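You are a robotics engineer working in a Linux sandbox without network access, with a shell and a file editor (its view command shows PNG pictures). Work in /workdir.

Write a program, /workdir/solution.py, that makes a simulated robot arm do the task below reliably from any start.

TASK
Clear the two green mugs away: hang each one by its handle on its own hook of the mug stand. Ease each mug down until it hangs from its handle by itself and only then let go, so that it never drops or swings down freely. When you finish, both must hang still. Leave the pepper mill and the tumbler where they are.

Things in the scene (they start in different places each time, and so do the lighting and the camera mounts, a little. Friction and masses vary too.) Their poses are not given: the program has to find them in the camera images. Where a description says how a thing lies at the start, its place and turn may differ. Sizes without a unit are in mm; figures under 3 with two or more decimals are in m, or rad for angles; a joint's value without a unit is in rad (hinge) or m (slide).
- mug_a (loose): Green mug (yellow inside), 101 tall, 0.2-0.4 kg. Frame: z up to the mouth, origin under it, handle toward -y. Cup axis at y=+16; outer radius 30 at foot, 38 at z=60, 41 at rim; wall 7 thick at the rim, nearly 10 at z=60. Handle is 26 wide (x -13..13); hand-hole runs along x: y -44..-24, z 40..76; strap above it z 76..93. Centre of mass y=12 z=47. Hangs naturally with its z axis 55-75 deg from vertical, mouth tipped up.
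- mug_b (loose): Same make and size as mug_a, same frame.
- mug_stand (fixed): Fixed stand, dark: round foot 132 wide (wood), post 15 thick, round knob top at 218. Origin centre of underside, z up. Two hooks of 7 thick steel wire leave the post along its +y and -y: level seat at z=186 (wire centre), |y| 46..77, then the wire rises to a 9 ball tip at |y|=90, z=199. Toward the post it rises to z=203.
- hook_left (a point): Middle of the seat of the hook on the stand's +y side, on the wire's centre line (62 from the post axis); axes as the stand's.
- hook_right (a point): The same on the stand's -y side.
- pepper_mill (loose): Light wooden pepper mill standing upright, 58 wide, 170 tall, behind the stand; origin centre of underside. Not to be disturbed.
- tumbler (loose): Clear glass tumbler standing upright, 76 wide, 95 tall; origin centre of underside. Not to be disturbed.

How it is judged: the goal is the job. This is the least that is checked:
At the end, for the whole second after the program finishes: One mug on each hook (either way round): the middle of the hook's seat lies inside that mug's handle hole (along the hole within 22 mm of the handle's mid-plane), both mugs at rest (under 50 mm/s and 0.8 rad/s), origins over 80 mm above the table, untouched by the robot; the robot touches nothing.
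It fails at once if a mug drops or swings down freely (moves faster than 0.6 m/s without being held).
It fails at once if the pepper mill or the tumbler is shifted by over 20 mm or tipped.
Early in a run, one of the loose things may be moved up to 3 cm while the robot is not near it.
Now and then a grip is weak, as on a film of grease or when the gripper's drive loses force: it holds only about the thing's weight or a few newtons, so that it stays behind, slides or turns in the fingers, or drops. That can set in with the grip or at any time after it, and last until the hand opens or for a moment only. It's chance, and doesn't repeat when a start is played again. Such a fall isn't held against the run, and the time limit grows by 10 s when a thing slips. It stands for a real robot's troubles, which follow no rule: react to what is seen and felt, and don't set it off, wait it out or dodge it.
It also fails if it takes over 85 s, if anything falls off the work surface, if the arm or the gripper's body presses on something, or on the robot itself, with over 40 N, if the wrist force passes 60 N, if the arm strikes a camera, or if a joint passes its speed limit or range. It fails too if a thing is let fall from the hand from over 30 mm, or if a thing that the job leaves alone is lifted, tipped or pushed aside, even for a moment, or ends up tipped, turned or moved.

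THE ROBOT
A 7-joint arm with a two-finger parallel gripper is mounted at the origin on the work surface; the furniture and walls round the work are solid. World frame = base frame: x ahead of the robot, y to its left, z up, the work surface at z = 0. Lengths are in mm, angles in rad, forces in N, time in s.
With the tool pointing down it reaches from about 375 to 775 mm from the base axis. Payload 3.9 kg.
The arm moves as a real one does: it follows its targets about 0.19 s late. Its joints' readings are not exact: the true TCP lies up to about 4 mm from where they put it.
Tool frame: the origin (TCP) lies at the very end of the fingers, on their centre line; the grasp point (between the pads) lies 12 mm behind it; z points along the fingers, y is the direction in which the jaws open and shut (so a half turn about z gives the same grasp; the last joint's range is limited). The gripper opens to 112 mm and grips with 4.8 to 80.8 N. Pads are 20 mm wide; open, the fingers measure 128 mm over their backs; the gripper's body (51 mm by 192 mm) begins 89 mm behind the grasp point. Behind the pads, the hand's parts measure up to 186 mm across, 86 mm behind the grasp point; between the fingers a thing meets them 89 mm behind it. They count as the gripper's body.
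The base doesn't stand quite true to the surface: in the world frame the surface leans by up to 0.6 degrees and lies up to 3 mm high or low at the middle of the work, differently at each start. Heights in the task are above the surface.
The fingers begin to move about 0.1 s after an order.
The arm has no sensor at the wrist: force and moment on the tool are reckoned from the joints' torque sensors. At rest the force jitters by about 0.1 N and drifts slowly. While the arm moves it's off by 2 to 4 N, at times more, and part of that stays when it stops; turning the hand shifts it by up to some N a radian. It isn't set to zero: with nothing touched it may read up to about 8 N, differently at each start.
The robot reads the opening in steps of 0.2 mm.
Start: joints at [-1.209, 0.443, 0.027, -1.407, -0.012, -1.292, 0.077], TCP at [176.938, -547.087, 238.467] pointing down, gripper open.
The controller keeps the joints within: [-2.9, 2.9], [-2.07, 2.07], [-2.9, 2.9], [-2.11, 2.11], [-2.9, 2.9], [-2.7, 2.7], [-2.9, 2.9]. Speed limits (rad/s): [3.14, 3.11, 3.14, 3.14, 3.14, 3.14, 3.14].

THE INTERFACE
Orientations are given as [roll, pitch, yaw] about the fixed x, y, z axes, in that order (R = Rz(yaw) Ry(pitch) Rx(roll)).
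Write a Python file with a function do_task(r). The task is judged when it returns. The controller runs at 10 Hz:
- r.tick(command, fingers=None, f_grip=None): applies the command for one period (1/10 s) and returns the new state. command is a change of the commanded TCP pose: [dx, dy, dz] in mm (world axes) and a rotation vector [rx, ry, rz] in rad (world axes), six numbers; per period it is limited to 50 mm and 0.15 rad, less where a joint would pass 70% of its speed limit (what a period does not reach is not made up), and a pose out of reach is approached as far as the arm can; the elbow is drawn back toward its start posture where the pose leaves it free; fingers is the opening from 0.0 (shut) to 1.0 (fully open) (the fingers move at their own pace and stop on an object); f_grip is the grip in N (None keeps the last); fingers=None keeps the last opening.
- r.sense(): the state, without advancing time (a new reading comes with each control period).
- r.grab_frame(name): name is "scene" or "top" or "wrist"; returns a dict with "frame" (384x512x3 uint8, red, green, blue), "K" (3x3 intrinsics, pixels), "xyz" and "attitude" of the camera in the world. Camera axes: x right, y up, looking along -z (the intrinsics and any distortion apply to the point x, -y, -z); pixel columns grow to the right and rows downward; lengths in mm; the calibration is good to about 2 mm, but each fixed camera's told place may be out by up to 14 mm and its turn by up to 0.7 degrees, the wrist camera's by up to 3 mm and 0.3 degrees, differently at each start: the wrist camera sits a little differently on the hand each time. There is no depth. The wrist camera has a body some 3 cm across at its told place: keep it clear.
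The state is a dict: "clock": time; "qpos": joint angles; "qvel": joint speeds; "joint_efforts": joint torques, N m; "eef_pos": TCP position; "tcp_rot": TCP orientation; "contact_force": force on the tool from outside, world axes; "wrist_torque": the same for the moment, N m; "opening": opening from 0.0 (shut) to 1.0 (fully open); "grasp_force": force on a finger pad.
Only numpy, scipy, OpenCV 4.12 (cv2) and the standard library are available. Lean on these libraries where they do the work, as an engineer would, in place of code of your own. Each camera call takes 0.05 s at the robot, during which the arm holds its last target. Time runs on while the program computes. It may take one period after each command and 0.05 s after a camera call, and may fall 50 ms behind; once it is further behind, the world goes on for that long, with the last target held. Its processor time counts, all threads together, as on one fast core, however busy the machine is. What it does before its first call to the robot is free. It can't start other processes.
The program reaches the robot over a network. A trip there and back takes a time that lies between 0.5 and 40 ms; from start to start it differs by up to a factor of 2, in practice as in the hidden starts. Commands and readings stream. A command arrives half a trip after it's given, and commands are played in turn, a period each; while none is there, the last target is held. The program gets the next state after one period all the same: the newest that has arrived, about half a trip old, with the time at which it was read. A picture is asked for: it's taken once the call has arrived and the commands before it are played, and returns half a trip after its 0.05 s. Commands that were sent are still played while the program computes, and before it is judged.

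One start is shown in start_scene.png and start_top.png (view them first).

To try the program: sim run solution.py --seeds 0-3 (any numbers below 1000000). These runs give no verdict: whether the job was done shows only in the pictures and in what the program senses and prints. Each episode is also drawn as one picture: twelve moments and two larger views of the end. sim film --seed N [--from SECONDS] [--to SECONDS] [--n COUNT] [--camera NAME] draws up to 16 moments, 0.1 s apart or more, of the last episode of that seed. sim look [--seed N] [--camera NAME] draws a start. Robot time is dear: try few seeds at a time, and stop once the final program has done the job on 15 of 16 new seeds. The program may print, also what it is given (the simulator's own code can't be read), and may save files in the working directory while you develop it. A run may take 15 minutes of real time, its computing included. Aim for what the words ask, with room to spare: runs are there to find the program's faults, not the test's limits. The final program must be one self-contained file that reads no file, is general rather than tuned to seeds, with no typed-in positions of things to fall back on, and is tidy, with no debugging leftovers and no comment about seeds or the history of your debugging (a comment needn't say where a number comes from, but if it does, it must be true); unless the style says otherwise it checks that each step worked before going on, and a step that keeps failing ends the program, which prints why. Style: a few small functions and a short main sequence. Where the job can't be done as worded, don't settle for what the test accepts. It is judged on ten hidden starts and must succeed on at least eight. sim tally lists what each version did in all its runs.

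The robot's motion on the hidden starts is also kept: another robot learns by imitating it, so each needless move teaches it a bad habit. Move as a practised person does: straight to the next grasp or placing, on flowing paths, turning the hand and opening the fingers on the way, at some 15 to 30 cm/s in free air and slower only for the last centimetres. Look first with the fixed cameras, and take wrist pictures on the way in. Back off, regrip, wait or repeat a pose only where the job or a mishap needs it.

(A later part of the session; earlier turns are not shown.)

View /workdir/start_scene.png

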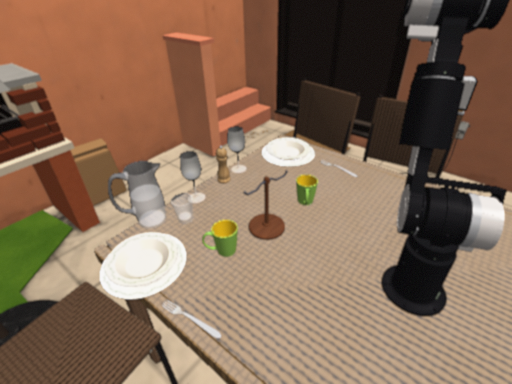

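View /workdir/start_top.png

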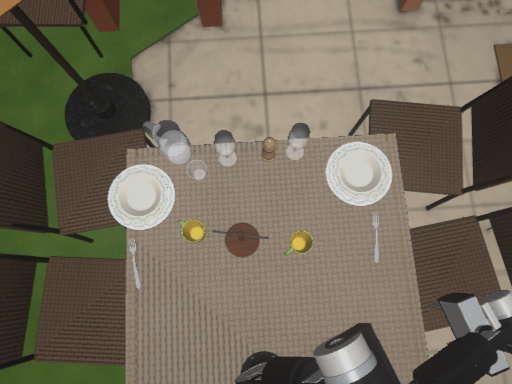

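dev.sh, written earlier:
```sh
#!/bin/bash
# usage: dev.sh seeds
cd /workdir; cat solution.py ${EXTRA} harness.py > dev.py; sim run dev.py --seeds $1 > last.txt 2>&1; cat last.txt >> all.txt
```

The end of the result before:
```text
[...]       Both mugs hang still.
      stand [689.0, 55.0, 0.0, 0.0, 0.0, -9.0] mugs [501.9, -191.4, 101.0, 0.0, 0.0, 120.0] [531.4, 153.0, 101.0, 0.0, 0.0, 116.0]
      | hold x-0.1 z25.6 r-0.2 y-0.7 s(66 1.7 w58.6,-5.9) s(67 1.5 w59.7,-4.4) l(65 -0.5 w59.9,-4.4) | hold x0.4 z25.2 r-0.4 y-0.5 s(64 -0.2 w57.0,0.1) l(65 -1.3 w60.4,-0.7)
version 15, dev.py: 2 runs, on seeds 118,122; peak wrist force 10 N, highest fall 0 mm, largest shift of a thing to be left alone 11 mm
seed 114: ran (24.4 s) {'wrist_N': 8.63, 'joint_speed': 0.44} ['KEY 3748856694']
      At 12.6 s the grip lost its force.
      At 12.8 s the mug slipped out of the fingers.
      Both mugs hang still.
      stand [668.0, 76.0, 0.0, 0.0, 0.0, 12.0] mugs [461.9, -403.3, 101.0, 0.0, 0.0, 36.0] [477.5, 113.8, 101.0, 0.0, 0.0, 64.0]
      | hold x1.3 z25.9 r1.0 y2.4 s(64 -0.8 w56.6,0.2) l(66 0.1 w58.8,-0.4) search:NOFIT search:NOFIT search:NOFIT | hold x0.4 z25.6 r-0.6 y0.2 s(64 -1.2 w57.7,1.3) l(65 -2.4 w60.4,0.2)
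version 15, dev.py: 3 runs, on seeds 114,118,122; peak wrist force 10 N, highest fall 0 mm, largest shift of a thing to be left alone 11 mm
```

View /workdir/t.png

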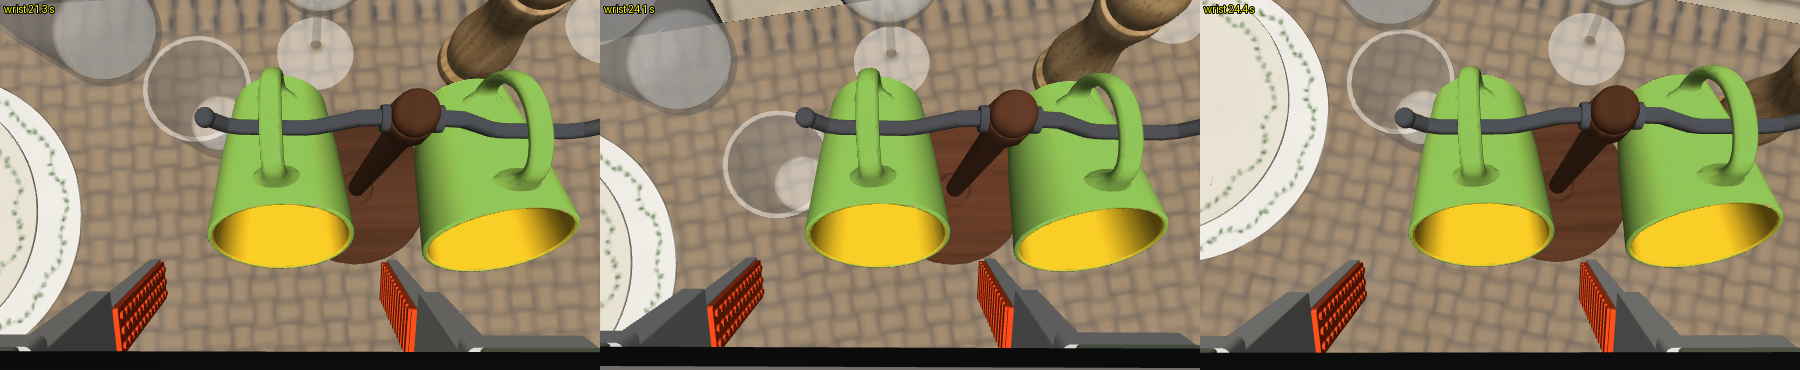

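```bash
cd /workdir && cat -n solution.py
```

```bash
cd /workdir && cat harness.py dev.sh tum.py; sim tally | tail -30
```

```text
     1	"""Hang two mugs on the hooks of a mug stand.
     2	
     3	Each mug is gripped from above across its rim, with the handle under the wrist camera, and
     4	threaded upright onto a hook. The grip is then lightened and the hand sinks in an arc round the
     5	wire, so that the mug turns between the pads until it hangs by itself. Only then is it let go.
     6	
     7	Lengths are in mm. A pose is [x, y, z, roll, pitch, yaw]; a frame is its 4x4 matrix.
     8	Hand frame: origin at the TCP, x toward the wrist camera, y along the jaws, z up the arm.
     9	Mug frame: origin in the middle of the mouth, x toward the handle, z out of the mouth.
    10	"""
    11	from itertools import product
    12	
    13	import cv2
    14	import numpy as np
    15	from numpy import radians as rad
    16	from numpy.linalg import inv, norm
    17	from scipy.interpolate import CubicSpline
    18	from scipy.optimize import least_squares
    19	from scipy.spatial.transform import Rotation
    20	
    21	cv2.setNumThreads(0)
    22	
    23	
    24	class Mishap(Exception):
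    25	    """A step did not work."""
    26	
    27	
    28	# ---------------------------------------------------------------- geometry
    29	
    30	def frame(x=0.0, y=0.0, z=0.0, roll=0.0, pitch=0.0, yaw=0.0):
    31	    T = np.eye(4)
    32	    T[:3, :3] = Rotation.from_euler("xyz", [roll, pitch, yaw]).as_matrix()
    33	    T[:3, 3] = x, y, z
    34	    return T
    35	
    36	
    37	def pose_of(T, near_yaw=0.0):
    38	    """The pose of a frame, with its yaw within half a turn of near_yaw."""
    39	    roll, pitch, yaw = Rotation.from_matrix(T[:3, :3]).as_euler("xyz")
    40	    return np.r_[T[:3, 3], roll, pitch, near_yaw + (yaw - near_yaw + np.pi) % (2 * np.pi) - np.pi]
    41	
    42	
    43	def moved(T, points):
    44	    """Points, or balls given as [x, y, z, radius], carried into the frame T."""
    45	    out = np.array(points, float)
    46	    out[..., :3] = out[..., :3] @ T[:3, :3].T + T[:3, 3]
    47	    return out
    48	
    49	
    50	def apart(a, b):
    51	    """The level distance between two frames."""
    52	    return norm((a - b)[:2, 3])
    53	
    54	
    55	def levelled(T):
    56	    return frame(*T[:3, 3], yaw=pose_of(T)[5])
    57	
    58	
    59	def rings(*profile):
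    60	    """Points on circles about the z axis, each given as (radius, z)."""
    61	    a = np.linspace(0, 2 * np.pi, 36, endpoint=False)
    62	    return np.vstack([np.c_[r * np.cos(a), r * np.sin(a), z + 0 * a] for r, z in profile])
    63	
    64	
    65	def mirrored(balls):
    66	    return np.vstack([balls, balls * [1, -1, 1, 1]])
    67	
    68	
    69	MUG_HEIGHT, RIM_RADIUS = 101, 41
    70	CUP = rings((28.6, -101), (32.1, -89), (37.5, -41), (41.3, -1.5))
    71	LINING = rings((38.9, -0.5))
    72	HANDLE = mirrored(CubicSpline(range(6), [
    73	    [40, 4.9, -17, 3.7], [52, 2.2, -15, 3.7], [67, 1.8, -26, 3.7],
    74	    [67.6, 1.8, -51, 3.7], [50, 2.2, -73, 3.7], [35, 4.9, -78, 3.7]])(np.linspace(0, 5, 36)))
    75	STRAP = HANDLE[(HANDLE[:, 0] > 50) & (HANDLE[:, 2] > -45), :3]
    76	MUG_BULK = np.array([[0, 0, -12, 43], [0, 0, -45, 40], [0, 0, -80, 36], [54, 0, -32, 21], [50, 0, -60, 21]])
    77	MASS_CENTRE = np.array([4, 0, -54])
    78	HOLE = np.array([52, 0, -43])           # where the wire is threaded
    79	CROOK = np.array([59.6, 0, -29.1])      # where the wire lies when the mug hangs
    80	HANG_TILT = np.arctan2(*(CROOK - MASS_CENTRE)[[0, 2]])
    81	LYING_TILT, LYING_SPIN = rad(84), rad(65)       # on its side, with the handle on the table
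    82	
    83	SEAT_Y, SEAT_Z, TIP_Y, TIP_Z = 62, 186, 90, 199
    84	WIRE = mirrored(np.array([[0, y, np.interp(y, [12, 20, 46, 77, TIP_Y], [205, 203, 189, 188, TIP_Z]), 3.5]
    85	                          for y in range(12, TIP_Y, 2)] + [[0, TIP_Y, TIP_Z, 4.6]]))
    86	POST = np.array([[0, 0, z, 7] for z in range(15, 196, 5)] + [[0, 0, 200, 10.8], [0, 0, 208, 10]])
    87	FOOT = rings((65.2, 1), (65.2, 12))
    88	STAND_BULK = np.vstack([WIRE[::-4], POST[::-3]])
    89	
    90	# What each colour outlines: (points of a convex body, balls).
    91	MUG_LOOKS = {"mug": (CUP, HANDLE), "lining": (LINING, None)}
    92	STAND_LOOKS = {"wood": (FOOT, POST), "wire": (None, WIRE)}
    93	
    94	# Fingers, their carriers, body, camera and wrist, as boxes [x, |y|, z] from corner to corner.
    95	HAND_BOXES = np.array([[-11, 40, 0, 11, 68, 77], [-20, 0, 77, 20, 93, 101], [-26, 0, 101, 26, 96, 185],
    96	                       [0, 0, 172, 93, 35, 230], [-55, 0, 185, 55, 55, 400]])
    97	SHOULDER, WRIST = np.array([0, 0, 277]), np.array([0, 0, 351])      # in the world, in the hand
    98	REACH, TWIST = (422, 850), 3.1          # shoulder to wrist; the hand's yaw from the arm's plane
    99	FINGERS_DOWN = frame(roll=np.pi)
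   100	PAD_ROW, TIP_ROW = 285, 215             # wrist picture: where the gripper's body and the fingertips begin
   101	
   102	FAST, SLOW, ACCELERATION, MM_PER_RAD = 270, 70, 700, 200
   103	PERIOD, LAG = 0.1, (0.15, 0.32)         # s; the hand trails its commands by a time in this range
   104	FULL_OPENING, OPEN = 112, 104
   105	FIRM, GENTLE, LIGHT, LIGHTEST = 35, 16, 9, 5        # grip in N
   106	DEEP, SHALLOW, CLEAR = 28, 18, -18      # how far the rim is between the pads
   107	OVER_STAND = 240                        # height at which the fingertips pass over everything
   108	ROOM, LEAST_ROOM = 15, 7                # wished and least gap to an obstacle
   109	TRIES, DEADLINE = 5, 80
   110	
   111	
   112	# ---------------------------------------------------------------- seeing
   113	
   114	def despeckled(mask):
   115	    return cv2.morphologyEx(mask.view(np.uint8), cv2.MORPH_OPEN, np.ones((3, 3), np.uint8))
   116	
   117	
   118	class View:
   119	    """One picture, sorted into colours after balancing it on the table cloth."""
   120	
   121	    def __init__(self, r, name):
   122	        shot = r.grab_frame(name)
   123	        self.K, image = shot["K"], shot["frame"]
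   124	        self.camera = frame(*shot["xyz"], *shot["attitude"]) @ frame(roll=np.pi)
   125	        self.eye = self.camera[:3, 3]
   126	        few = image[::6, ::6]
   127	        cloth = cv2.inRange(cv2.cvtColor(few, cv2.COLOR_RGB2HSV), (6, 16, 70), (27, 130, 255)) > 0
   128	        gain = (150, 132, 108) / np.median(few[cloth], axis=0) if cloth.sum() > 100 else np.ones(3)
   129	        self.rgb = red, green, blue = [
   130	            plane * np.float32(k) for plane, k in zip(cv2.split(cv2.GaussianBlur(image, (3, 3), 0.6)), gain)]
   131	        glaze = (green > 1.06 * red + 2) & (green > 1.3 * blue + 3) & (green > 25)
   132	        lining = despeckled(~glaze & (green > 0.48 * red + 0.67 * blue + 2) & (green > 1.3 * blue + 8)) > 0
   133	        mug = glaze | lining
   134	        dark = (green < 88) & ~mug
   135	        wire = (dark & (red < 1.3 * blue) | (green < 115) & (red < 1.08 * blue)) & (green > 25) & ~mug
   136	        wood = (dark | (red > 1.24 * green)) & ~wire & ~mug
   137	        hand = wire | (red > 2.6 * green + 10)
   138	        self.masks = {"glaze": glaze, "lining": lining, "mug": mug, "wire": wire, "wood": wood}
   139	        self.covers = {"mug": (hand, PAD_ROW), "lining": (hand, PAD_ROW),
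   140	                       "wire": (mug, TIP_ROW), "wood": (mug | wire, TIP_ROW)}
   141	
   142	    def pixels(self, points):
   143	        seen = moved(inv(self.camera), points) @ self.K.T
   144	        return seen[..., :2] / seen[..., 2:]
   145	
   146	    def rays(self, pixels):
   147	        rays = np.c_[pixels, np.ones(len(pixels))] @ inv(self.K).T @ self.camera[:3, :3].T
   148	        return rays / norm(rays, axis=1, keepdims=True)
   149	
   150	    def sample(self, plane, points):
   151	        """Values of an image plane at an (n, m, 3) array of points."""
   152	        return cv2.remap(plane.astype(np.float32), self.pixels(points).astype(np.float32), None, cv2.INTER_LINEAR)
   153	
   154	    def patches(self, mask, z, smallest, largest):
   155	        """Where at height z a mask's patches lie that are within reach and of a given area, largest first."""
   156	        _, _, stats, centres = cv2.connectedComponentsWithStats(despeckled(mask))
   157	        rays = self.rays(centres[1:])
   158	        points = self.eye + rays * (z - self.eye[2]) / rays[:, 2:]
   159	        areas = stats[1:, cv2.CC_STAT_AREA] * (moved(inv(self.camera), points)[:, 2] / self.K[0, 0]) ** 2
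   160	        return [points[i] for i in np.argsort(-areas) if smallest < areas[i] < largest and norm(points[i, :2]) < 800]
   161	
   162	    def outline(self, colour):
   163	        """Rays through the uncovered edge of a colour in a wrist picture, in random order."""
   164	        cover, last_row = self.covers[colour]
   165	        cross = cv2.getStructuringElement(cv2.MORPH_CROSS, (3, 3))
   166	        edge = cv2.morphologyEx(despeckled(self.masks[colour]), cv2.MORPH_GRADIENT, cross)
   167	        pixels = np.argwhere((edge > cv2.dilate(despeckled(cover), None, iterations=3))[:last_row])
   168	        return self.rays(np.random.default_rng(0).permutation(pixels[:, ::-1])[::2])
   169	
   170	
   171	def outline_gaps(view, rays, T, body, balls):
   172	    """How far each ray passes outside the outline of a shape that stands at T."""
   173	    gaps = np.full(len(rays), np.inf)
   174	    if body is not None:
   175	        points = moved(T, body)
   176	        hull = points[cv2.convexHull(view.pixels(points).astype(np.float32), returnPoints=False)[:, 0]] - view.eye
   177	        sides = np.cross(np.roll(hull, -1, axis=0), hull)
   178	        gaps = (rays @ sides.T * (norm(hull, axis=1) / norm(sides, axis=1))).max(axis=1)
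   179	    if balls is not None:
   180	        centres = moved(T, balls[:, :3]) - view.eye
   181	        passing = np.sqrt(np.abs((centres ** 2).sum(axis=1) - (rays @ centres.T) ** 2))
   182	        gaps = np.minimum(gaps, (passing - balls[:, 3]).min(axis=1))
   183	    return gaps
   184	
   185	
   186	def fit(view, looks, guess, spread, gates):
   187	    """The frame near guess at which a thing's outlines match a wrist picture, and how many edge points do.
   188	
   189	    spread is how unsure each part of the pose is; gates are the shrinking distances within which
   190	    an edge is taken to belong to the thing. The count is 0 if the match is poor.
   191	    """
   192	    edges = {colour: view.outline(colour) for colour in looks}
   193	
   194	    def gaps(change, rays):
   195	        T = guess @ frame(*change * spread)
   196	        return [outline_gaps(view, rays[colour], T, *looks[colour]) for colour in looks]
   197	
   198	    change = np.zeros(6)
   199	    for gate in gates:
   200	        near = {colour: edges[colour][np.abs(gap) < gate] for colour, gap in zip(looks, gaps(change, edges))}
   201	        stride = 1 + sum(map(len, near.values())) // 250
   202	        near = {colour: rays[::stride] for colour, rays in near.items()}
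   203	        change = least_squares(lambda c: np.concatenate(gaps(c, near) + [c]), change,
   204	                               loss="cauchy", f_scale=gate / 4, max_nfev=10, ftol=1e-2).x
   205	    left = np.abs(np.concatenate(gaps(change, edges)))
   206	    matched = (left < 1.5).sum()
   207	    return guess @ frame(*change * spread), matched * (matched > max(80, 0.6 * (left < 8).sum()))
   208	
   209	
   210	def fit_mug(view, guess):
   211	    """A mug's frame in a wrist picture and the count of matching edge points, 0 if its handle is missing."""
   212	    mug, matched = fit(view, MUG_LOOKS, guess, [8, 8, 8, 0.1, 0.2, 0.1], (14, 3))
   213	    strap = moved(mug, STRAP)
   214	    if 0 < view.pixels(strap)[:, 1].mean() < TIP_ROW and view.sample(view.masks["glaze"], strap[None]).mean() < 0.5:
   215	        matched = 0
   216	    return mug, matched
   217	
   218	
   219	def best_frame(view, plane, points, frames):
   220	    """The one of the frames that puts the points on the highest values of an image plane."""
   221	    return frames[view.sample(plane, np.array([moved(T, points) for T in frames])).mean(axis=1).argmax()]
   222	
   223	
   224	def find_stand(view):
   225	    """The stand in the top picture: a reddish disc within reach, with a grey bar across it."""
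   226	    red, green, blue = view.rgb
   227	    grid = np.stack(np.meshgrid(np.arange(350, 850, 3), np.arange(-350, 350, 3), 10), axis=-1)[:, :, 0]
   228	    wood = view.sample(np.clip((red / (green + 1) - 1.13) / 0.15, 0, 1), grid)
   229	    disc = cv2.getStructuringElement(cv2.MORPH_ELLIPSE, (45, 45)).astype(np.float32)
   230	    _, score, _, (column, row) = cv2.minMaxLoc(cv2.filter2D(wood, -1, disc / disc.sum()))
   231	    if score < 0.3:
   232	        raise Mishap("the stand is not to be seen")
   233	    grey = np.clip(blue / (red + 1), 0.7, 1) * np.clip(150 - green, 15, 45)
   234	    x, y, _ = grid[row, column]
   235	    return best_frame(view, grey, WIRE[:, :3],
   236	                      [frame(x + dx, y, yaw=rad(yaw)) for dx in range(-9, 10, 3) for yaw in range(-75, 76, 3)])
   237	
   238	
   239	def find_upright_mugs(view):
   240	    """The mugs that stand on the table: yellow discs, which sheen may pale in part, with a green handle beside."""
   241	    red, green, blue = view.rgb
   242	    nearby = cv2.dilate(view.masks["lining"].view(np.uint8), None, iterations=10) > 0
   243	    yellow = nearby & ~view.masks["glaze"] & (green > 0.48 * red + 0.67 * blue - 7) & (green > 1.3 * blue)
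   244	    mouths = view.patches(yellow, MUG_HEIGHT, 2800, 7500)
   245	    return [best_frame(view, green / (red + 1), STRAP, [frame(*mouth, yaw=rad(a)) for a in range(0, 360, 4)])
   246	            for mouth in mouths]
   247	
   248	
   249	def find_lying_mug(view, centre):
   250	    """The mug that lies on its side at a green patch of a wrist picture, or None."""
   251	    guesses = [frame(*centre, yaw=rad(yaw)) @ frame(pitch=LYING_TILT) @ frame(yaw=side * LYING_SPIN)
   252	               @ frame(*-MASS_CENTRE) for yaw in range(0, 360, 15) for side in (1, -1)]
   253	    edge = view.outline("mug")[:300]
   254	    guesses.sort(key=lambda T: np.abs(outline_gaps(view, edge, T, CUP, HANDLE)).clip(0, 15).mean())
   255	    mug, matched = max((fit_mug(view, guess) for guess in guesses[:4]), key=lambda found: found[1])
   256	    return mug if matched else None
   257	
   258	
   259	class Scene:
   260	    """Where the stand, the mug being worked on and the other mug are believed to be."""
   261	
   262	    def __init__(self, view):
   263	        self.stand, mugs = find_stand(view), find_upright_mugs(view)[:2]
   264	        if len(mugs) < 2:
   265	            raise Mishap("two mugs are not to be seen")
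   266	        self.mug, self.other = sorted(mugs, key=lambda mug: moved(inv(self.stand), mug[:3, 3])[1])
   267	        self.side = -1              # the hook in use: on the stand's -y or +y
   268	        self.stand_seen = False     # by the wrist camera
< truncated lines 269-476 >
...) - rad(70)) + (grasps[:, 1] < 0)
   477	    poses = np.array([grasp_pose(scene.mug, *grasp) for grasp in grasps])
   478	    above = poses + np.c_[Rotation.from_euler("xyz", poses[:, 3:]).apply([0, 0, 40]), 0 * poses[:, 3:]]
   479	    room = np.minimum(clearance(poses, scene.obstacles()), clearance(above, scene.obstacles()))
   480	    if room.max() < LEAST_ROOM:
   481	        raise Mishap("there is no room to grip the mug")
   482	    cost = awkward + np.abs(poses[:, 5] - arm.pose[5]) / 2 + np.maximum(ROOM - room, 0) / 12
   483	    return grasps[np.where(room < LEAST_ROOM, np.inf, cost).argmin()]
   484	
   485	
   486	def approach(arm, scene):
   487	    """Fly to above the mug and find it there with the wrist camera."""
   488	    x, y = moved(scene.mug, [0, 0, MASS_CENTRE[2]])[:2]
   489	    yaw = grasp_pose(scene.mug, 0, 0, 0)[5] if upright(scene.mug) else arm.pose[5]
   490	    over = np.r_[x, y, OVER_STAND, 0, 0, np.clip(yaw, *(np.arctan2(y, x) + np.array([-2.6, 2.7])))]
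   491	    corner = np.r_[(arm.pose[:2] + over[:2]) / 2, OVER_STAND + 30]
   492	    view = arm.follow(route(arm, scene, over, corner), FAST, 120, look=True, opening=OPEN)
   493	    scene.sight_on_table(view)
   494	    if not scene.stand_seen:
   495	        scene.sight_stand(view)
   496	
   497	
   498	def descend(arm, scene):
   499	    """Come down to just above the mug's rim, and return the grasp that a last picture has borne out."""
   500	    for _ in range(TRIES):
   501	        turn, lean, depth = choose_grasp(arm, scene)
   502	        above = grasp_pose(scene.mug, turn, lean, CLEAR)
   503	        corner = grasp_pose(scene.mug, turn, lean, CLEAR - np.clip(arm.pose[2] - above[2], 0, 100) / 2)
   504	        arm.follow(route(arm, scene, above, corner), FAST, 50)
   505	        arm.note_shortfall()
   506	        view = arm.look()       # as late as can be, in case the mug has been nudged
   507	        mug, matched = fit_mug(view, scene.mug)
   508	        if matched:
   509	            scene.mug = levelled(mug) if upright(mug) else mug
   510	        elif not scene.sight_on_table(view):
   511	            raise Mishap("the mug is not where it should be")
   512	        if apart(scene.mug, scene.stand) < 230:
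   513	            scene.sight_stand(view)
   514	        ends = np.array([grasp_pose(scene.mug, turn, lean, d) for d in (CLEAR, depth)])
   515	        if clearance(ends, scene.obstacles()).min() > 3 and norm((ends[0] - above) / [1, 1, 2, .02, .02, .02]) < 10:
   516	            return turn, lean, depth
   517	        arm.follow(arm.drawn_back(10), FAST)
   518	    raise Mishap("the mug will not keep still")
   519	
   520	
   521	def grip(arm, scene):
   522	    """Grip the mug across its rim. Returns whether the grasp will do for hanging."""
   523	    turn, lean, depth = descend(arm, scene)
   524	    arm.follow(curve(arm.pose, grasp_pose(scene.mug, turn, lean, CLEAR / 2), grasp_pose(scene.mug, turn, lean, depth)),
   525	               1.2 * SLOW, max_force=15)
   526	    arm.wait(4, opening=0, grip=GENTLE)
   527	    if not arm.pressing():
   528	        arm.wait(2)
   529	    if abs(arm.opening() - 2 * RIM_RADIUS) > 6 or not arm.pressing():
   530	        raise Mishap("the fingers did not close firmly on the mug")
   531	    arm.load = inv(frame(*arm.pose)) @ scene.mug
   532	    table = scene.mug[2, 3] - (MUG_HEIGHT if upright(scene.mug) else RIM_RADIUS)
   533	    scene.taken_from = np.r_[moved(scene.mug, [0, 0, -MUG_HEIGHT])[:2], table + MUG_HEIGHT]
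   534	    return turn == 0
   535	
   536	
   537	def check_hold(arm, scene, view):
   538	    """See how the mug sits in the hand now."""
   539	    scene.sight_mug(view, arm.hand_in(view) @ arm.load)
   540	    arm.load = inv(arm.hand_in(view)) @ scene.mug
   541	
   542	
   543	def tip_upright(arm, scene):
   544	    """Raise the rim of a lying mug with a light grip, so that it turns on its foot until it hangs plumb."""
   545	    end = np.r_[scene.taken_from + [0, 0, 15 - SHALLOW], 0, 0, arm.pose[5]]
   546	    arm.follow(route(arm, scene, end, np.r_[arm.pose[:2], end[2]]), 1.5 * SLOW, grip=LIGHTEST + 1)
   547	    arm.wait(3, grip=FIRM)
   548	    arm.load[:3, :3] = frame(pitch=-np.arctan2(*arm.load[[0, 2], 2]))[:3, :3] @ arm.load[:3, :3]    # now plumb
   549	    check_hold(arm, scene, arm.look())
   550	
   551	
   552	def free_spot(arm, scene):
   553	    """A place close to where the held mug was taken from at which it can be left and then gripped squarely."""
   554	    near, yaw = scene.taken_from, pose_of(frame(*arm.pose) @ arm.load)[5]
   555	    offsets = sorted(product(range(-150, 51, 25), range(-150, 151, 25), (0, 50, -50)), key=norm)
   556	    spots = [frame(near[0] + dx, near[1] + dy, near[2], yaw=yaw + rad(turn)) for dx, dy, turn in offsets]
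   557	    leaving = np.array([pose_of(spot @ inv(arm.load), arm.pose[5]) for spot in spots])
   558	    taking = np.array([grasp_pose(spot, 0, 0, DEEP) for spot in spots])
   559	    room = np.min([clearance(leaving, scene.obstacles(), arm.load) + 10, clearance(taking, scene.obstacles()),
   560	                   [apart(spot, scene.stand) - 100 for spot in spots]], axis=0)
   561	    return spots[np.minimum(room, 2 * ROOM).argmax()]
   562	
   563	
   564	def put_down(arm, scene):
   565	    """Stand the held mug on a free spot of the table and draw the fingers off it."""
   566	    spot = free_spot(arm, scene)
   567	    end = pose_of(spot @ inv(arm.load), arm.pose[5])
   568	    above = end + [0, 0, 12, 0, 0, 0]
   569	    corner = np.r_[(arm.pose + end)[:2] / 2, max(arm.pose[2], above[2] + 25)]
   570	    arm.follow(route(arm, scene, above, corner), FAST, 40, grip=FIRM)
   571	    arm.follow(end, 40, grip=LIGHT)
   572	    arm.wait(1)
   573	    arm.load, scene.mug = None, spot
   574	    arm.wait(3, opening=OPEN)
   575	    arm.follow(arm.drawn_back(DEEP - CLEAR + 5), FAST, SLOW)
   576	
   577	
   578	def take(arm, scene):
   579	    """Get the mug into the hand with its handle under the camera, moving it first if it must be moved."""
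   580	    approach(arm, scene)
   581	    for _ in range(TRIES):
   582	        if grip(arm, scene):
   583	            arm.follow(arm.drawn_back(20), FAST, 120)
   584	            return
   585	        if not upright(scene.mug):
   586	            tip_upright(arm, scene)
   587	        put_down(arm, scene)
   588	    raise Mishap("the mug cannot be gripped squarely")
   589	
   590	
   591	# ---------------------------------------------------------------- hanging it
   592	
   593	def threading_pose(arm, scene, out, back=0.0, z=TIP_Z - 4):
   594	    """The upright hand's pose that has the handle's hole at a given distance out from the post."""
   595	    yaw = pose_of(scene.stand)[5] - pose_of(arm.load)[5]
   596	    hole = moved(scene.stand, [-back, scene.side * out, z])
   597	    return np.r_[hole - moved(frame(yaw=yaw) @ arm.load, HOLE), 0, 0, yaw]
   598	
   599	
   600	def held_well(arm):
   601	    """Whether the rim is still squarely between the pads, and they press on it."""
   602	    x, _, depth, roll, _, yaw = pose_of(arm.load)
   603	    return depth > 8 and abs(x) < 10 and max(abs(roll), abs(yaw)) < 0.2 and arm.pressing()
   604	
   605	
   606	def sight_hook(arm, scene, view):
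   607	    """Place the held mug and the hook in one picture, so that the camera's errors cancel."""
   608	    check_hold(arm, scene, view)
   609	    if not held_well(arm):
   610	        raise Mishap("the grip is giving way")
   611	    if not scene.sight_stand(view):
   612	        raise Mishap("the hook is not to be seen")
   613	
   614	
   615	def carry(arm, scene):
   616	    """Bring the held mug's handle toward the tip of its hook."""
   617	    ready = threading_pose(arm, scene, TIP_Y + 60, back=15)
   618	    corner = np.r_[(2 * arm.pose[:2] + ready[:2]) / 3, max(arm.pose[2], ready[2] - 20)]
   619	    view = arm.follow(route(arm, scene, ready, corner), FAST, 100, look=True, feel_grip=True, grip=FIRM)
   620	    sight_hook(arm, scene, view)
   621	
   622	
   623	def thread(arm, scene):
   624	    """Slide the handle over the tip and down onto the seat."""
   625	    mouth = curve(arm.pose, threading_pose(arm, scene, TIP_Y + 45), threading_pose(arm, scene, TIP_Y + 22))
   626	    sight_hook(arm, scene, arm.follow(mouth, 100, SLOW, look=True))
   627	    path = [threading_pose(arm, scene, out, z=z)
   628	            for out, z in ((TIP_Y + 15, TIP_Z - 4), (TIP_Y - 8, TIP_Z - 4), (SEAT_Y + 2, SEAT_Z + 2))]
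   629	    arm.follow(path, SLOW, SLOW / 2, max_force=12, grip=GENTLE)
   630	
   631	
   632	def check_hooked(scene):
   633	    if not scene.hooked(scene.mug):
   634	        raise Mishap("the handle is not on the hook")
   635	
   636	
   637	def ease_down(arm, scene):
   638	    """Sink the hand round the wire with a light grip, so that the mug turns into its hanging pose."""
   639	    seat, yaw = scene.seat(), arm.pose[5]
   640	    lean = rad(np.clip((norm(seat[:2, 3]) - 465) / 6, -5, 18))      # as far as the arm's reach allows
   641	    first = -pose_of(arm.load)[4]
   642	
   643	    def hand_at(tilt):
   644	        wire = [np.interp(tilt, [first, first + 0.6], [HOLE[0], CROOK[0]]), *CROOK[1:]]
   645	        turn = [0, -lean * (tilt - first) / (HANG_TILT - first), yaw]
   646	        rolled = 4 * (tilt + turn[1] + pose_of(arm.load)[4])        # the rim rolls along the pads as it turns
   647	        rim = moved(frame(0, 0, 0, *turn), arm.load[:3, 3] - [rolled, 0, 0])
   648	        return np.r_[scene.hanging(tilt, wire)[:3, 3] - rim, turn]
   649	
   650	    tilts = np.linspace(first, HANG_TILT + rad(2), 16)      # the pads' friction holds the mug back a little
   651	    view = arm.follow([hand_at(t) for t in tilts[1:10]], SLOW, 50, look=True, max_force=20, grip=LIGHT)
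   652	    scene.sight_mug(view, frame(*(arm.hand_in(view) @ arm.load)[:3, 3], 0, -tilts[5], pose_of(seat)[5]))
   653	    arm.load = inv(arm.hand_in(view)) @ scene.mug
   654	    check_hooked(scene)
   655	    arm.follow([hand_at(t) for t in tilts[10:]], SLOW, max_force=20)
   656	    scene.mug = scene.hanging(HANG_TILT)
   657	
   658	
   659	def settle(arm, scene):
   660	    """With the lightest grip, make sure that the handle bears on the wire and the weight is straight below it."""
   661	    seat = scene.seat()
   662	    for _ in range(TRIES):
   663	        arm.wait(3, grip=LIGHTEST)
   664	        view = arm.look()
   665	        scene.sight_mug(view, scene.mug)
   666	        check_hooked(scene)
   667	        aside, _, below = moved(inv(seat) @ scene.mug, MASS_CENTRE)
   668	        slack = max(0, norm(CROOK - MASS_CENTRE) - np.hypot(aside, below))
   669	        swing = seat @ frame(z=-slack) @ frame(pitch=np.arctan2(aside, -below)) @ inv(seat)
   670	        still_to_go = (swing @ scene.mug - scene.mug + arm.hand_in(view))[:3, 3] - arm.pose[:3]
   671	        if norm(still_to_go) < 3:
   672	            return
   673	        arm.follow(arm.shifted(still_to_go), SLOW / 2)
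   674	    raise Mishap("the mug will not hang by itself")
   675	
   676	
   677	def let_go(arm, scene, end_speed):
   678	    """Open the fingers, draw them off the hanging mug and see that it stays."""
   679	    arm.load = None
   680	    arm.wait(3, opening=OPEN)
   681	    away = arm.shifted(scene.stand[:3, :3] @ [-35, 0, 55])
   682	    scene.sight_mug(arm.follow(away, FAST, end_speed, look=True), scene.mug)
   683	    check_hooked(scene)
   684	
   685	
   686	def secure_hold(arm, scene, way_back):
   687	    """After a mishap with the mug in hand: back off the hook, and set the mug down unless it is still held well."""
   688	    if way_back:
   689	        arm.follow([mark[1:] for mark in arm.trail[:way_back - 1:-1]], SLOW, max_force=30, grip=GENTLE)
   690	    arm.wait(2)
   691	    check_hold(arm, scene, arm.look())
   692	    if not held_well(arm):
   693	        put_down(arm, scene)
   694	
   695	
   696	def search(arm, scene):
   697	    """After a mishap with an empty hand: rise and look for the mug. Returns whether it hangs on its hook."""
   698	    arm.wait(2, opening=OPEN)
   699	    rise = arm.drawn_back(60)
   700	    arm.follow(route(arm, scene, np.r_[rise[:2], max(rise[2], OVER_STAND + 20), 0, 0, rise[5]], rise), FAST)
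   701	    arm.wait(3)
   702	    view = arm.look()
   703	    for tilt in HANG_TILT + np.array([0, -0.5, 0.5]):
   704	        mug, matched = fit_mug(view, scene.hanging(tilt))
   705	        if matched and scene.hooked(mug):
   706	            scene.mug = mug
   707	            return True
   708	    scene.mug = frame(*arm.pose)
   709	    patches = scene.loose_patches(view)
   710	    for camera in "top", "scene":
   711	        patches = patches or scene.loose_patches(arm.look(camera))
   712	    if not patches:
   713	        raise Mishap("the mug is nowhere to be seen")
   714	    scene.mug = frame(*patches[0][:2], MUG_HEIGHT, yaw=arm.pose[5])
   715	    return False
   716	
   717	
   718	def hang(arm, scene, last):
   719	    """Hang the current mug, taking the job up again after a mishap."""
   720	    way_back = None
   721	    for attempt in range(TRIES):
   722	        try:
   723	            if arm.load is not None:
   724	                secure_hold(arm, scene, way_back)
   725	            elif attempt and search(arm, scene):
   726	                return
   727	            way_back = None
   728	            if arm.load is None:
   729	                take(arm, scene)
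   730	            carry(arm, scene)
   731	            way_back = len(arm.trail)
   732	            thread(arm, scene)
   733	            ease_down(arm, scene)
   734	            settle(arm, scene)
   735	            let_go(arm, scene, 0 if last else 150)
   736	            return
   737	        except Mishap as why:
   738	            print(f"At {arm.state['clock']:.1f} s {why}.")
   739	    raise Mishap(f"a mug could not be hung in {TRIES} tries")
   740	
   741	
   742	def await_rest(arm, scene):
   743	    """Watch the mugs until they are still, and see that the one hung first is still on its hook."""
   744	    arm.wait(3)
   745	    view, calm = arm.look(), 0
   746	    while calm < 2:
   747	        if arm.state["clock"] > DEADLINE:
   748	            raise Mishap("the mugs keep swinging")
   749	        arm.wait(1)
   750	        before, view = view, arm.look()
   751	        calm = calm + 1 if despeckled(view.masks["mug"] ^ before.masks["mug"])[:PAD_ROW].sum() < 150 else 0
   752	    scene.swap()
   753	    scene.sight_mug(view, scene.mug)
   754	    check_hooked(scene)
   755	
   756	
   757	def do_task(r):
   758	    arm = Arm(r)
   759	    try:
   760	        scene = Scene(arm.look("top"))
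   761	        hang(arm, scene, last=False)
   762	        scene.swap()
   763	        hang(arm, scene, last=True)
   764	        await_rest(arm, scene)
   765	        print("Both mugs hang still.")
   766	    except Mishap as why:
   767	        print(f"Stopped: {why}.")
```

```text

# ---- development recorder (never part of the solution)
import pickle as _pk, time as _tm, os as _os, zlib as _z, traceback as _tb
_real=do_task
class _Rec:
    def __init__(s,r): s.r=r; s.log=[]; s.frames=[]; s.notes=[]; s.t=0
    def sense(s): return s.r.sense()
    def tick(s,c,f=None,g=None):
        st=s.r.tick(c,f,g); s.t=st['clock']; s.log.append((np.array(c),f,g,st)); return st
    def grab_frame(s,n):
        f=s.r.grab_frame(n); s.frames.append((n,s.t,f)); return f
def _wrap(name,rec,show=None):
    fn=globals()[name]
    def w(*a,**k):
        t=_tm.process_time()
        if show is None: rec.notes.append(f'{rec.t:5.1f} > {name}')
        o=fn(*a,**k)
        if show: rec.notes.append(f'{rec.t:5.1f}    {name} {1000*(_tm.process_time()-t):.0f}ms f{len(rec.frames)-1} '+show(o,*a))
        return o
    globals()[name]=w
def _p(T):
    if T is None: return 'None'
    p=pose_of(T); return str(np.r_[p[:3],np.degrees(p[3:])].round(1).tolist())
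def do_task(r):
    rec=_Rec(r); box={}
    for n in ('approach','grip','put_down','carry','thread','ease_down','settle','let_go','secure_hold','search','tip_upright','await_rest'):
        if n in globals(): _wrap(n,rec)
    oi=Scene.__init__; ai=Arm.__init__
    def si(s,*a): oi(s,*a); box['s']=s; rec.notes.append(f'stand {_p(s.stand)} mugs {_p(s.mug)} {_p(s.other)}')
    def aii(s,*a): ai(s,*a); box['a']=s
    Scene.__init__=si; Arm.__init__=aii
    def shm(o,v,*a):
        o,m=o
        s=box['s'];seat=s.seat(); h=box['a'].hand_in(v)
        return f"n{m} {_p(o)} hand {_p(inv(h)@o)} wire {moved(inv(o),seat[:3,3]).round(1).tolist()} com {moved(inv(seat)@o,MASS_CENTRE).round(1).tolist()}"
    _wrap('fit_mug',rec,shm)
    ss=Scene.sight_stand
    def sst(s,v): o=ss(s,v); rec.notes.append(f'{rec.t:5.1f}    sight_stand {o} {_p(s.stand)}'); return o
    Scene.sight_stand=sst
    ns=Arm.note_shortfall
    def nsf(s):
        p=s.pose.copy(); ns(s)
        if np.any(p!=s.pose): rec.notes.append(f'{rec.t:5.1f}    SHORTFALL {(s.pose-p).round(2)}')
    Arm.note_shortfall=nsf
    _wrap('choose_grasp',rec,lambda o,*a:str(np.round(o,2)))
    _wrap('route',rec,lambda o,a,s,e,c:f'room {clearance(o,s.obstacles(),a.load).min():.0f} off {((2*o[8]-(a.pose+e)/2)[:3]-c[:3]).round().astype(int).tolist()}')
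    top=r.grab_frame('top') if False else None
    def save():
        key=_z.crc32(np.round([f for n,t,f in rec.frames if n=='top'][0]['xyz'],1).tobytes())
        _pk.dump((rec.log,rec.frames,rec.notes),open(f'/workdir/data/run_{key}.pkl','wb')); return key
    try: _real(rec)
    finally:
        print('KEY',save()); print('\n'.join(rec.notes))
#!/bin/bash
# usage: dev.sh seeds
cd /workdir; cat solution.py ${EXTRA} harness.py > dev.py; sim run dev.py --seeds $1 > last.txt 2>&1; cat last.txt >> all.txt
from off import *
g=lambda v:(v.rgb[2]/(v.rgb[0]+1)*200+v.rgb[2]*.5).astype(np.float32)
v=View(R(pickle.load(open('data/run_1246785740.pkl','rb'))[1][1][2]),'top');s=Scene(v)
off=np.array([741.3,184.6])-[654,93];c=v.pixels(np.r_[s.stand[:2,3]+off,40]);u,w=np.round(c).astype(int);T=g(v)[w-12:w+13,u-12:u+13]
rows=[]
for sd in range(10,170):
    v=lookview(sd);s=Scene(v);m=cv2.matchTemplate(g(v)[135:200,170:250],T,cv2.TM_CCOEFF_NORMED);_,sc,_,(x,y)=cv2.minMaxLoc(m)
    d=v.rays([(x+182+c[0]-u,y+147+c[1]-w)])[0];p=v.eye+d*(40-v.eye[2])/d[2];s.side=1
    pts=moved(s.hanging(HANG_TILT),rings((30,-101),(33,-85),(36,-60)))
    rows.append([sd,sc*100,norm(p[:2]-s.stand[:2,3]),*moved(inv(s.stand),p)[:2],np.hypot(np.maximum(norm(pts[:,:2]-p[:2],axis=1)-38,0),np.maximum(pts[:,2]-95,0)).min()])
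rows=np.array(rows);print(rows[np.argsort(rows[:,-1])[:8]],np.sort(rows[:,2])[:8],np.percentile(rows[:,1],[0,5,50]))
versions 1-3: 4 runs
version 4, probe.py: 1 runs, on seeds 0; peak wrist force 7 N, highest fall 0 mm, largest shift of a thing to be left alone 1 mm
version 5, dev.py: 8 runs, on seeds 0-1,10,16,37,41,58,151; peak wrist force 60 N, highest fall 0 mm, largest shift of a thing to be left alone 2 mm
version 6, dev.py: 4 runs, on seeds 10,16,37,58; peak wrist force 28 N, highest fall 4 mm, largest shift of a thing to be left alone 1 mm
version 7, dev.py: 8 runs, on seeds 200-207; peak wrist force 11 N, highest fall 0 mm, largest shift of a thing to be left alone 2 mm
version 8, dev.py: 1 runs, on seeds 203; peak wrist force 14 N, highest fall 1 mm, largest shift of a thing to be left alone 0 mm
version 9, dev.py: 1 runs, on seeds 204; peak wrist force 27 N, highest fall 6 mm, largest shift of a thing to be left alone 1 mm
version 10, dev.py: 8 runs, on seeds 11,49,56,84,91,94,117,164; peak wrist force 13 N, highest fall 1 mm, largest shift of a thing to be left alone 1 mm
version 11, dev.py: 4 runs, on seeds 10,16,71,164; peak wrist force 16 N, highest fall 0 mm, largest shift of a thing to be left alone 1 mm
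version 12, solution.py: 16 runs, on seeds 1000-1015; peak wrist force 42 N, highest fall 0 mm, largest shift of a thing to be left alone 2 mm
version 13, dev.py: 2 runs, on seeds 1012,1015; peak wrist force 42 N, highest fall 0 mm, largest shift of a thing to be left alone 2 mm
version 14, dev.py: 3 runs, on seeds 10,1012,1015; peak wrist force 9 N, highest fall 0 mm, largest shift of a thing to be left alone 2 mm
version 15, dev.py: 3 runs, on seeds 114,118,122; peak wrist force 10 N, highest fall 0 mm, largest shift of a thing to be left alone 11 mm
The program as it stands hasn't run.
```

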